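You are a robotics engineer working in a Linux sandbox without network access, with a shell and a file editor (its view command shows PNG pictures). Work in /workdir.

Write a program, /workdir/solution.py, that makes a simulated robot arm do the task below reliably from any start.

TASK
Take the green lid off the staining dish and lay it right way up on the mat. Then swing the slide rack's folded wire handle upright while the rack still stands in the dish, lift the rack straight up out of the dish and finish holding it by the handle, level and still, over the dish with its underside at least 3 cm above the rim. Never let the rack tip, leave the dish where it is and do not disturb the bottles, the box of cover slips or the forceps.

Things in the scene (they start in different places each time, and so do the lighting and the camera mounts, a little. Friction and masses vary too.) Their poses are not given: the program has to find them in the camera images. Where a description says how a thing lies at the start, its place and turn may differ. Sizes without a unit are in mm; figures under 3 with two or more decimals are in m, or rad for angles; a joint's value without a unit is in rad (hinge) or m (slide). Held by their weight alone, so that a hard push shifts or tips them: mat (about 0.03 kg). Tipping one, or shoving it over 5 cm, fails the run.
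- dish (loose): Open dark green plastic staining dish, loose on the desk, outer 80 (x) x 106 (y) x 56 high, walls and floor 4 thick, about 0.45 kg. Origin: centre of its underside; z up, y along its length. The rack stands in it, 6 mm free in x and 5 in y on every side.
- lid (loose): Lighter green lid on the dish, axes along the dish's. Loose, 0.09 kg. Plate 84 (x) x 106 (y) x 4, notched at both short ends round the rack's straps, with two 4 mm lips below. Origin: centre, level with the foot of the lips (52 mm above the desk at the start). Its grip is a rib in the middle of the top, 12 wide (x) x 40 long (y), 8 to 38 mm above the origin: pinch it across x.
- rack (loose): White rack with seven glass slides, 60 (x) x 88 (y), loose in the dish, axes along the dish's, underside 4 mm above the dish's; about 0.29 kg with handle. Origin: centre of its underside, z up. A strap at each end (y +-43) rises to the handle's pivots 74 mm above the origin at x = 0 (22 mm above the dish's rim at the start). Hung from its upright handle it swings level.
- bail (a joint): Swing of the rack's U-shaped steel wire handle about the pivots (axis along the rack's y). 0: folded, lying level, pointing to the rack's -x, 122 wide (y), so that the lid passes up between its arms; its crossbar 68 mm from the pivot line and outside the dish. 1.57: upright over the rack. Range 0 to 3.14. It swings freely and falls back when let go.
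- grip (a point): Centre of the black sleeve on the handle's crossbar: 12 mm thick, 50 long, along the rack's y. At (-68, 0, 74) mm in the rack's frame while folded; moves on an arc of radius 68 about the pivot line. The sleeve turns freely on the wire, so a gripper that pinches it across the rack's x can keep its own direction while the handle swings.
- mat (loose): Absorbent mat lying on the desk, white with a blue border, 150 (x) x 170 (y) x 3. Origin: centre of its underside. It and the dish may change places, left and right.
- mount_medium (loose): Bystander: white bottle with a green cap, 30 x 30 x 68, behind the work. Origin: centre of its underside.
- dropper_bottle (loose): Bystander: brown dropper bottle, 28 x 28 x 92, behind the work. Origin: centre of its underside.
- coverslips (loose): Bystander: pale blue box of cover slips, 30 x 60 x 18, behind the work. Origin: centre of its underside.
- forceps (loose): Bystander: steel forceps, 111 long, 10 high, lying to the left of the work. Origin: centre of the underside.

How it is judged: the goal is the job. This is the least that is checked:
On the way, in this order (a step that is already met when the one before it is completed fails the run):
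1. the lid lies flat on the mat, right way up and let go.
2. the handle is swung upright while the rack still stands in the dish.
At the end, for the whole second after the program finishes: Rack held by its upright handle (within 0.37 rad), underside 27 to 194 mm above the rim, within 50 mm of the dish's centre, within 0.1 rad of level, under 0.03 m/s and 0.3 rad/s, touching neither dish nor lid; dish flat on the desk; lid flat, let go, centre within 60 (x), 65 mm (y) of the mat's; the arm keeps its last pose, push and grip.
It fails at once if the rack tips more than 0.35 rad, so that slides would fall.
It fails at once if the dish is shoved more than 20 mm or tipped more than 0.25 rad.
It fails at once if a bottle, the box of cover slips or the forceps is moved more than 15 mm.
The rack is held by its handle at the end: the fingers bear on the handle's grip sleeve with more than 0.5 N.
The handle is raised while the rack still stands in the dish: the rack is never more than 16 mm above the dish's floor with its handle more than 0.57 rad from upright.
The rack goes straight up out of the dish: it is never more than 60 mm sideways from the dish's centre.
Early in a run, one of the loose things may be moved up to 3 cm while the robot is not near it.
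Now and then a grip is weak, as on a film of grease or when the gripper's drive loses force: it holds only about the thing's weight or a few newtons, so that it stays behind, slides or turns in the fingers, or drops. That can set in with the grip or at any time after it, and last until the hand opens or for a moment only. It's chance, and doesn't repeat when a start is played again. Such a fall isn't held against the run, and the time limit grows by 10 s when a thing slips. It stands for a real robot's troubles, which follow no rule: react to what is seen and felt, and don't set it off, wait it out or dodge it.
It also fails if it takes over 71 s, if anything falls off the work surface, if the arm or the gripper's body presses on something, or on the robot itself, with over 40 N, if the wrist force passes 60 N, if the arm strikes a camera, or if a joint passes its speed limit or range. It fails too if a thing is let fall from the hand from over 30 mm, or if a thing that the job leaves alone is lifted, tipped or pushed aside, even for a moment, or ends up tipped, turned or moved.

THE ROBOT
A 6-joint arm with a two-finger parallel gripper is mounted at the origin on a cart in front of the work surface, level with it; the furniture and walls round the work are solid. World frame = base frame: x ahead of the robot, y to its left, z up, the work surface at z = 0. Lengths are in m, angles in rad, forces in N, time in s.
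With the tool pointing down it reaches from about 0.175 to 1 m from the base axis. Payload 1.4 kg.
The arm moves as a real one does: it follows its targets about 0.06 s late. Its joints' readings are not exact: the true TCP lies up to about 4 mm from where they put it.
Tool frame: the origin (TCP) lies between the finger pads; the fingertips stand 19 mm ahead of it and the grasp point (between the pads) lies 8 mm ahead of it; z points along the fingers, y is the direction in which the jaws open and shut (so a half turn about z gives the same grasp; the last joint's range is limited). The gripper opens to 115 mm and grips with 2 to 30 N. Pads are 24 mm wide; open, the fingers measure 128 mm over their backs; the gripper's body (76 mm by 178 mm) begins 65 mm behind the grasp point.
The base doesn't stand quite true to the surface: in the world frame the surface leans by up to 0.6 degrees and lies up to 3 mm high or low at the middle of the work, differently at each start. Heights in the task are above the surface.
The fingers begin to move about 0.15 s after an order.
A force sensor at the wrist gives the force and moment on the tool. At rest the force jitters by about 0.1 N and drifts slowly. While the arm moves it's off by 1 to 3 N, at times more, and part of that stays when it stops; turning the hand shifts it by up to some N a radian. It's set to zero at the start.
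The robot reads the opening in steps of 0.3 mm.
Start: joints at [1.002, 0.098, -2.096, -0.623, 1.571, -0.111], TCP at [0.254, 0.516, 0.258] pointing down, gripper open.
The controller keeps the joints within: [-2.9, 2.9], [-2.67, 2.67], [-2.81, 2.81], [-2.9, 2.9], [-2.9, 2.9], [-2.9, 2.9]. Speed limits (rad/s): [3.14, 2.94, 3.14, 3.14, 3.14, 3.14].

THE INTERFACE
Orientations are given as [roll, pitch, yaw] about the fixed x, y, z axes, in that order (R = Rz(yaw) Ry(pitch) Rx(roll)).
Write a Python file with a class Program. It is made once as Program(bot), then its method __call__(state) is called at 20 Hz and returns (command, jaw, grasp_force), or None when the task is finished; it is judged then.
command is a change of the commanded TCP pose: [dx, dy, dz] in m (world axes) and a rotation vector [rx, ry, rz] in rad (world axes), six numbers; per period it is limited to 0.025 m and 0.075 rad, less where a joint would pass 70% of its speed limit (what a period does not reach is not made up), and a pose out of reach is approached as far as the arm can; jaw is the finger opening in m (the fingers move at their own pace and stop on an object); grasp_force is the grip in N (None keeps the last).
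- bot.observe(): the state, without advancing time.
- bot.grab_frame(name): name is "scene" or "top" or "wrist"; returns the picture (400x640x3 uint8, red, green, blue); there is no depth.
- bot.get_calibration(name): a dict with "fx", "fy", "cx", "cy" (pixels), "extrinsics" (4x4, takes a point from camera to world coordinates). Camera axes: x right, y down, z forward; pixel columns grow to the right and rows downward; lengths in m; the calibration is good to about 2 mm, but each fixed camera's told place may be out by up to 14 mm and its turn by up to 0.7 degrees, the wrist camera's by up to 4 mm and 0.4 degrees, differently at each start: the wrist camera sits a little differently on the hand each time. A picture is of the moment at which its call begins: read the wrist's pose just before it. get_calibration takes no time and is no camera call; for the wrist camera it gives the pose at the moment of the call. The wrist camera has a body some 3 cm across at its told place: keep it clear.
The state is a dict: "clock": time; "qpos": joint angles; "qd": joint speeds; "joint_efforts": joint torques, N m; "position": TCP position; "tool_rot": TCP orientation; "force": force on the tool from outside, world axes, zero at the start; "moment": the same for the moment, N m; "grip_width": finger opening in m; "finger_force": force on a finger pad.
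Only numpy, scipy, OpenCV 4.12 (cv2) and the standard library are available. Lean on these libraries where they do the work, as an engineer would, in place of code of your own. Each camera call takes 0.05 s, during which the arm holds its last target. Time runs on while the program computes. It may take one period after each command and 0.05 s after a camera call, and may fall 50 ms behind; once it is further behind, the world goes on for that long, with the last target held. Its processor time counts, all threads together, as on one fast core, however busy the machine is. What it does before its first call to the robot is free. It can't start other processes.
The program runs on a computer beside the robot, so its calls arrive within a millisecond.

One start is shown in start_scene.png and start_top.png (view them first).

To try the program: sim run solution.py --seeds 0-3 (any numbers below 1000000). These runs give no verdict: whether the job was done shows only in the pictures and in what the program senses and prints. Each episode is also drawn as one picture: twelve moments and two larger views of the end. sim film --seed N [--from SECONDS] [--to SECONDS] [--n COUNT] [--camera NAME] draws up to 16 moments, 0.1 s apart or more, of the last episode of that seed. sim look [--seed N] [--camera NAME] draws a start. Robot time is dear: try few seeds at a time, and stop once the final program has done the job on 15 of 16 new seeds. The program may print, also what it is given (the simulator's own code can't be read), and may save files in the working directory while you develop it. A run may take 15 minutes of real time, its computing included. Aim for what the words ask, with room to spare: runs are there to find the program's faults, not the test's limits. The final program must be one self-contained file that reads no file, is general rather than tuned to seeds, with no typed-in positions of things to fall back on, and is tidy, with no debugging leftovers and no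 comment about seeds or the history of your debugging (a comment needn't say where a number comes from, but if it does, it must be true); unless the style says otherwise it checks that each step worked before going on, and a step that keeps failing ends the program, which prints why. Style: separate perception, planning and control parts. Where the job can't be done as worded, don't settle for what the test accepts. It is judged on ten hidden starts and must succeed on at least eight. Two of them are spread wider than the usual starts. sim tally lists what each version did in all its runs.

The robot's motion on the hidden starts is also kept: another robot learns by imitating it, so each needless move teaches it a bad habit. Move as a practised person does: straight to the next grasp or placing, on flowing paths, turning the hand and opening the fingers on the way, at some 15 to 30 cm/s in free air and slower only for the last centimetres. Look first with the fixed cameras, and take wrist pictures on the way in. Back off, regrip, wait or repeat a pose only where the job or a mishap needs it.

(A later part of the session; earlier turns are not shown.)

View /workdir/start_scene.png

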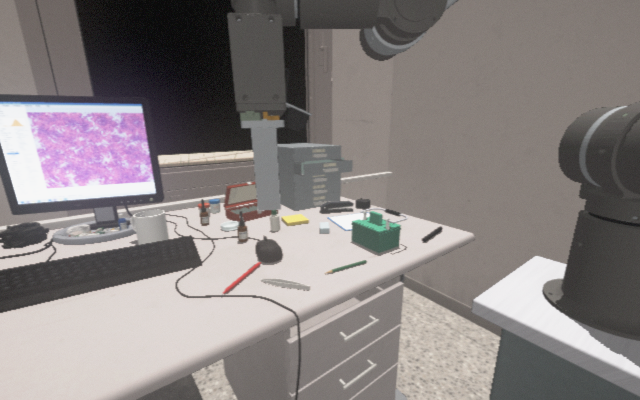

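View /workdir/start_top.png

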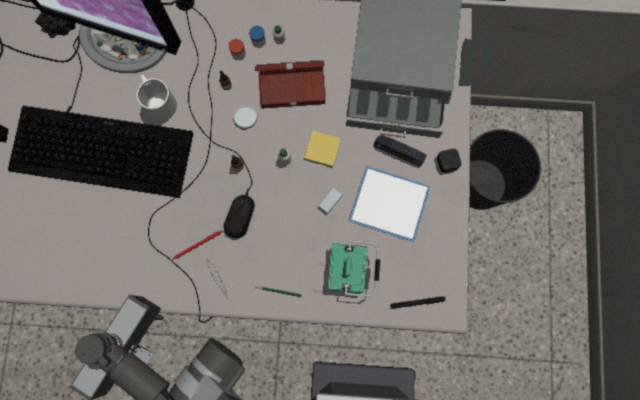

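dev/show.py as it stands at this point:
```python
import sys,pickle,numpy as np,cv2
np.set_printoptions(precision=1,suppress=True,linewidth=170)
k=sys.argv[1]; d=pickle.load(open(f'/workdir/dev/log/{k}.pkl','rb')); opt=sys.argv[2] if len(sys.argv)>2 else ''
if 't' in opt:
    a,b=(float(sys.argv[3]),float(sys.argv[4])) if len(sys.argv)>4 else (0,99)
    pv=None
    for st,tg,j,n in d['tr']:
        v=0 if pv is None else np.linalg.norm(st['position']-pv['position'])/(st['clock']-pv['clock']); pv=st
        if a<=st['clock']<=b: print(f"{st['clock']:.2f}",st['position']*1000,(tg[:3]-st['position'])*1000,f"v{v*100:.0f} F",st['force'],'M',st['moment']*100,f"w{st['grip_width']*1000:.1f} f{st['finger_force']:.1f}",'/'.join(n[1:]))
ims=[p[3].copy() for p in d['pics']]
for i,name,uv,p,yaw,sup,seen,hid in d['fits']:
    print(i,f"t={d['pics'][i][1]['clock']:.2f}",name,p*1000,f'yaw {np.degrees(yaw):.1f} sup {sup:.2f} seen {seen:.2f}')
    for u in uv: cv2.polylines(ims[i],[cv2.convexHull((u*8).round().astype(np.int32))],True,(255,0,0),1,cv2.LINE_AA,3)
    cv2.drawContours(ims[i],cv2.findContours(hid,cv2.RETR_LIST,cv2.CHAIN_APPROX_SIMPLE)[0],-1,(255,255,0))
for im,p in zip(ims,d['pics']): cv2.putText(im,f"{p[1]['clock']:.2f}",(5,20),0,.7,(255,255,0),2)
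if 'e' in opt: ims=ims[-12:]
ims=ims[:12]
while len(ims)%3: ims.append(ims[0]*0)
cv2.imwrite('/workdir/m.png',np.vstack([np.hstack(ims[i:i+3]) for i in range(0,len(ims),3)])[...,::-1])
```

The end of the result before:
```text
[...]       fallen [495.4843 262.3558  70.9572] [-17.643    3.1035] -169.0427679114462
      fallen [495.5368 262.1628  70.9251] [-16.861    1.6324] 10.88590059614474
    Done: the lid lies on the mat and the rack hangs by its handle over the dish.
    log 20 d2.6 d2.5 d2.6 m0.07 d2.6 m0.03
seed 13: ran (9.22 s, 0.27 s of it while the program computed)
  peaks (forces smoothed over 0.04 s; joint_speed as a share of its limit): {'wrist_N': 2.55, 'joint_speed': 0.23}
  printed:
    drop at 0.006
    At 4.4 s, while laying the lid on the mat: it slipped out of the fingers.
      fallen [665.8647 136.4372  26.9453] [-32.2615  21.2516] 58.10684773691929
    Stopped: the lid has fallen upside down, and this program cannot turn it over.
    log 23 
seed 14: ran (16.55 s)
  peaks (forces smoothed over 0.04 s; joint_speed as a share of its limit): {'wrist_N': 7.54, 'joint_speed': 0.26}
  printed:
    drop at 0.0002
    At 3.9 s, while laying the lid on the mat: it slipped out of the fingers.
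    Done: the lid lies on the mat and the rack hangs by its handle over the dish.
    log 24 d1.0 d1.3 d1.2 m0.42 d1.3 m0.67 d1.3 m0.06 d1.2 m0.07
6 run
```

```bash
cd /workdir; python3 dev/show.py 21 t 6.7 8.0 | cut -c1-170; cp m.png m2.png; python3 dev/show.py 22 t 6.7 7.5 | cut -c1-170; python3 - <<'E'
import pickle,cv2,numpy as np
out=[]
for k,idx in ((21,(5,6)),(22,(5,6)),(24,(5,6)),(20,(5,8)),(23,(5,6))):
    d=pickle.load(open(f'dev/log/{k}.pkl','rb'))
    for i in idx: out.append(cv2.resize(d['pics'][i][3][40:300,190:450],None,fx=1.8,fy=1.8))
while len(out)%4: out.append(out[0]*0)
cv2.imwrite('m2.png',np.vstack([np.hstack(out[i:i+4]) for i in range(0,len(out),4)])[...,::-1])
E
```

View /workdir/m.png

View /workdir/m2.png

```text
6.70 [458.7  22.6 237.7] [ 1.2 -0.3 -9.9] v1 F [-0.2  0.2  0.1] M [-1.4  4.8  0. ] w42.0 f0.0 persist/move_lid_again/pinch/until
6.75 [460.4  22.5 236. ] [ -0.5  -0.1 -14. ] v5 F [0.1 0.4 1. ] M [-0.3  1.3 -0.7] w42.0 f0.0 persist/move_lid_again/pinch/until
6.80 [461.9  22.3 232. ] [ -2.    0.  -16.8] v8 F [0.6 0.1 0.3] M [-1.3 -0.8 -0.6] w42.0 f0.0 persist/move_lid_again/pinch/until
6.85 [462.4  22.3 225.8] [ -2.6   0.1 -17.9] v13 F [0.4 0.3 0.7] M [-0.8 -0.3  0.1] w42.0 f0.0 persist/move_lid_again/pinch/until
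6.90 [462.2  22.3 218. ] [ -2.3   0.  -17.7] v15 F [ 0.9 -0.4  0.8] M [-0.3  1.4 -0. ] w42.0 f0.0 persist/move_lid_again/pinch/until
6.95 [461.6  22.4 209.7] [ -1.7  -0.  -16.8] v17 F [ 0.9 -0.2  0.2] M [-0.1  1.5  0. ] w42.0 f0.0 persist/move_lid_again/pinch/until
7.00 [461.   22.4 201.2] [ -1.1  -0.1 -15.9] v17 F [0.3 0.2 0.1] M [0.3 2.2 0.7] w42.0 f0.0 persist/move_lid_again/pinch/until
7.05 [460.7  22.4 193.1] [ -0.8  -0.1 -15.2] v16 F [0.1 0.2 0. ] M [-0.9  1.3 -0.5] w42.0 f0.0 persist/move_lid_again/pinch/until
7.10 [460.5  22.5 185.3] [ -0.6  -0.1 -14.9] v16 F [-0.2 -0.1  0.3] M [-0.7  1.7 -0.1] w42.0 f0.0 persist/move_lid_again/pinch/until
7.15 [460.6  22.4 177.7] [ -0.7  -0.1 -14.9] v15 F [0.2 0.3 0.4] M [-1.   0.9  0.7] w42.0 f0.0 persist/move_lid_again/pinch/until
7.20 [460.7  22.4 170.3] [ -0.8  -0.1 -15. ] v15 F [ 0.3 -0.1  0.2] M [-0.4  0.9 -0.4] w42.0 f0.0 persist/move_lid_again/pinch/until
7.25 [460.7  22.4 162.9] [ -0.8  -0.1 -15. ] v15 F [0.6 0.3 0.3] M [ 0.5  1.5 -0.5] w42.0 f0.0 persist/move_lid_again/pinch/until
7.30 [460.7  22.4 155.4] [ -0.9  -0.1 -15.1] v15 F [ 0.1 -0.4  0. ] M [ 0.   0.7 -0.5] w42.0 f0.0 persist/move_lid_again/pinch/until
7.35 [460.7  22.4 147.9] [ -0.8  -0.1 -15. ] v15 F [ 0.1  0.1 -0.7] M [-0.6  0.6  0.2] w42.0 f0.0 persist/move_lid_again/pinch/until
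7.40 [460.7  22.4 140.3] [ -0.8  -0.1 -15. ] v15 F [-0.   0.3 -0.3] M [-0.3  1.5  0.2] w42.0 f0.0 persist/move_lid_again/pinch/until
7.45 [460.7  22.5 132.8] [ -0.8  -0.1 -15. ] v15 F [-0.1  0.2  0.2] M [-0.6  1.4  0.7] w42.0 f0.0 persist/move_lid_again/pinch/until
7.50 [460.7  22.4 125.2] [ -0.8  -0.1 -14.8] v15 F [-1.   0.2  1.7] M [ 0.9  2.1 -1.1] w42.0 f1.4 persist/move_lid_again/pinch/until
7.55 [464.5  23.1 121.2] [0.  0.  0.1] v11 F [-9.3  5.5 42.9] M [153.3 110.   19.9] w42.0 f16.7 persist/move_lid_again/back_off/until
7.60 [468.6  23.1 118.3] [-4.1  0.   3.9] v10 F [ 5.   4.3 39.4] M [ 152.  -181.1   -3.9] w42.0 f19.2 persist/move_lid_again/back_off/until
7.65 [469.4  23.2 117.8] [-4.9 -0.1  6.4] v2 F [ 7.2  3.4 15.6] M [  80.  -142.1   -4.8] w42.0 f8.5 persist/move_lid_again/back_off/until
7.70 [467.9  22.8 119.3] [-3.4  0.3  8.3] v4 F [ 0.5 -0.  -0.2] M [-3.7 -0.4  1.2] w42.0 f0.0 persist/move_lid_again/back_off/until
7.75 [466.9  22.9 122.1] [-2.4  0.2 10.4] v6 F [ 0.4 -0.1  0.2] M [-0.4 -0.   0.1] w42.0 f0.0 persist/move_lid_again/back_off/until
7.80 [465.6  23.  125.1] [-1.   0.1 13.5] v6 F [0.5 0.  0.1] M [-1.3  0.4 -0.5] w42.0 f0.0 persist/move_lid_again/back_off/until
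7.85 [463.8  23.1 128.6] [ 0.7 -0.  16.7] v8 F [ 0.   0.1 -0.4] M [-1.8  2.8 -0. ] w42.0 f0.0 persist/move_lid_again/back_off/until
7.90 [462.8  23.2 133.8] [ 1.8 -0.1 18.3] v11 F [-0.6 -0.3 -0.6] M [-0.1  3.1 -1.3] w42.0 f0.0 persist/move_lid_again/back_off/until
7.95 [462.5  23.2 140.5] [ 2.  -0.2 17.6] v13 F [-0.6  0.7 -0.2] M [-0.6  1.6 -0.9] w42.0 f0.0 persist/move_lid_again/back_off/finish/until
8.00 [463.   23.2 148.1] [ 1.8 -0.4 14.9] v15 F [0.1 0.4 0.5] M [-1.6  1.5  0. ] w42.0 f0.0 persist/move_lid_again/back_off/finish/until
0 t=0.00 greenness [439.7  17.7   0. ] yaw 44.2 sup 0.82 seen 1.00
1 t=0.05 darkness [255.  513.6 255.4] yaw 63.8 sup 0.99 seen 1.00
2 t=1.85 greenness [463.8   9.6 -13.2] yaw 44.2 sup 0.79 seen 0.53
2 t=1.85 blueness [608.6 178.2 -13.2] yaw 170.7 sup 0.52 seen 1.00
3 t=2.45 greenness [458.1  18.9  -4.3] yaw 44.2 sup 0.87 seen 0.83
3 t=2.45 darkness [508.1  66.4  73.7] yaw -134.4 sup 0.67 seen 1.00
4 t=6.10 greenness [459.9  22.3  -1.2] yaw 44.1 sup 0.83 seen 1.00
4 t=6.10 greenness [459.9  22.3  -1.2] yaw 44.1 sup 0.83 seen 1.00
4 t=6.10 darkness [507.8  66.5  76.8] yaw -136.1 sup 0.88 seen 1.00
5 t=8.65 greenness [457.2  20.4  -2.9] yaw 44.1 sup 0.85 seen 0.93
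5 t=8.65 greenness [457.2  20.4  -2.9] yaw 44.1 sup 0.85 seen 0.93
5 t=8.65 darkness [508.6  65.1  75.1] yaw -135.7 sup 0.91 seen 1.00
6 t=11.10 greenness [527.4  87.2  99.9] yaw 44.0 sup 0.78 seen 0.72
6 t=11.10 blueness [596.2 203.4  -2.9] yaw 170.1 sup 0.94 seen 0.88
7 t=12.70 greenness [600.7 200.7   0.2] yaw 44.1 sup 0.85 seen 0.71
8 t=13.80 greenness [459.8  15.2  -2.9] yaw 44.0 sup 0.57 seen 0.76
8 t=13.80 darkness [508.3  64.2  75.1] yaw -136.0 sup 0.50 seen 1.00
6.70 [475.8  73.3 195.3] [ -1.2  -0.7 -15.8] v16 F [ 0.  -0.4 -0.4] M [-0.9 -0.3  1. ] w42.0 f0.0 persist/move_lid_again/pinch/until
6.75 [475.7  73.3 187.6] [ -1.1  -0.7 -15.5] v16 F [-0.1 -0.4 -0.6] M [-1.1 -1.4  1.3] w42.0 f0.0 persist/move_lid_again/pinch/until
6.80 [475.7  73.3 180. ] [ -1.1  -0.6 -15.4] v15 F [-0.4 -0.4 -0.3] M [-1.2 -2.2  1.8] w42.0 f0.0 persist/move_lid_again/pinch/until
6.85 [475.8  73.2 172.6] [ -1.2  -0.6 -15.5] v15 F [-0.3 -0.3 -0. ] M [-0.6 -1.1  1.2] w42.0 f0.0 persist/move_lid_again/pinch/until
6.90 [475.8  73.3 165.1] [ -1.2  -0.7 -15.6] v15 F [ 0.  -0.2  0. ] M [-1.2 -2.   1.2] w42.0 f0.0 persist/move_lid_again/pinch/until
6.95 [475.8  73.3 157.6] [ -1.2  -0.6 -15.6] v15 F [-0.3 -0.5  0.2] M [-2.3 -1.4  1.7] w42.0 f0.0 persist/move_lid_again/pinch/until
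7.00 [475.8  73.3 150.1] [ -1.2  -0.6 -15.6] v15 F [-1.  -0.3  0.2] M [-1.8 -1.3  1.4] w42.0 f0.0 persist/move_lid_again/pinch/until
7.05 [475.8  73.2 142.6] [ -1.2  -0.6 -15.6] v15 F [-0.2 -0.2 -0.2] M [-1.7 -0.5  0.5] w42.0 f0.0 persist/move_lid_again/pinch/until
7.10 [475.8  73.3 135. ] [ -1.2  -0.6 -15.5] v15 F [-0.2 -0.7 -0.6] M [-1.4 -1.4  1. ] w42.0 f0.0 persist/move_lid_again/pinch/until
7.15 [475.8  73.2 127.5] [ -1.2  -0.6 -15.5] v15 F [-0.1 -0.9 -0.3] M [-1.6 -0.9  0.7] w42.0 f0.1 persist/move_lid_again/pinch/until
7.20 [479.8  74.3 123.8] [0.  0.  0.1] v11 F [-4.4  0.5 46.3] M [145.1  30.   14. ] w42.0 f22.8 persist/move_lid_again/back_off/until
7.25 [484.9  74.6 121.8] [-5.1 -0.4  2.8] v11 F [ 7.5 -1.1 43.3] M [ 111.1 -202.8  -18.5] w42.0 f19.8 persist/move_lid_again/back_off/until
7.30 [485.9  75.1 121.7] [-6.1 -0.8  4.7] v2 F [ 1.   0.4 22.6] M [ 75.7 -39.7   0.2] w42.0 f11.0 persist/move_lid_again/back_off/until
7.35 [484.4  75.1 123.4] [-4.6 -0.8  6.1] v4 F [-0.7 -0.4  0.8] M [ 3.  10.1  2.1] w42.0 f0.6 persist/move_lid_again/back_off/until
7.40 [483.1  75.2 125.8] [-3.3 -0.9  8. ] v5 F [-1.3 -0.7  0.9] M [-2.4 18.4  3.7] w42.0 f0.5 persist/move_lid_again/back_off/until
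7.45 [481.5  75.1 128. ] [-1.7 -0.8 11.1] v5 F [-0.4 -0.4  0. ] M [-0.5 -1.2  1.1] w42.0 f0.0 persist/move_lid_again/back_off/until
7.50 [479.6  75.  130.7] [ 0.2 -0.8 14.3] v7 F [-0.8 -0.7 -1.2] M [-1.5 -0.   1.6] w42.0 f0.0 persist/move_lid_again/back_off/until
0 t=0.00 greenness [488.2  76.9   0. ] yaw 90.4 sup 0.99 seen 1.00
1 t=0.05 darkness [256.4 515.7 257.1] yaw 63.8 sup 0.99 seen 1.00
2 t=1.75 greenness [477.8  69.2  -4.2] yaw 91.0 sup 0.77 seen 1.00
2 t=1.75 blueness [612.1 207.7  -4.2] yaw 14.5 sup 0.84 seen 0.53
3 t=2.30 greenness [475.   72.4  -0.9] yaw 91.0 sup 0.87 seen 0.75
3 t=2.30 darkness [473.3 141.4  77.1] yaw -88.9 sup 0.92 seen 1.00
4 t=4.00 greenness [527.6 121.5 104. ] yaw 91.0 sup 0.00 seen 0.69
4 t=4.00 blueness [611.3 209.5  -0.9] yaw 14.7 sup 1.00 seen 0.70
5 t=5.75 greenness [474.6  72.6  -7.4] yaw 91.2 sup 0.68 seen 0.88
5 t=5.75 greenness [474.6  72.6  -7.4] yaw 91.1 sup 0.69 seen 0.88
5 t=5.75 darkness [471.5 142.5  70.6] yaw -88.9 sup 0.94 seen 1.00
6 t=8.30 greenness [477.5  74.    1.3] yaw 90.9 sup 0.53 seen 0.91
6 t=8.30 blueness [610.5 213.5  -7.4] yaw 14.7 sup 0.67 seen 0.56
7 t=9.05 fallen [497.1  98.9  67.8] yaw 79.6 sup 0.00 seen 0.00
8 t=9.90 fallen [497.1  98.9  67.8] yaw 79.6 sup 0.00 seen 0.00
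7 t=9.05 fallen [497.1  98.9  68. ] yaw 79.7 sup 0.00 seen 0.00
8 t=9.90 fallen [497.1  98.9  68. ] yaw 79.7 sup 0.00 seen 0.00
9 t=11.04 fallen [497.1  98.9  68. ] yaw 79.7 sup 0.00 seen 0.00
10 t=14.15 greenness [517.8 116.2 106.4] yaw 79.3 sup 0.78 seen 0.72
10 t=14.15 blueness [613.8 210.7  -7.4] yaw 14.8 sup 0.57 seen 0.82
11 t=15.50 greenness [609.1 212.7   2.6] yaw 77.7 sup 0.83 seen 0.70
12 t=16.55 greenness [438.5  76.3  -7.4] yaw 91.1 sup 0.00 seen 0.57
13 t=17.85 greenness [481.2 115.4  -7.4] yaw 90.3 sup 0.22 seen 1.00
14 t=18.60 greenness [479.6 117.6  -7.4] yaw 88.6 sup 0.21 seen 1.00
15 t=19.35 greenness [480.8 115.1  -7.4] yaw 90.5 sup 0.20 seen 1.00
```

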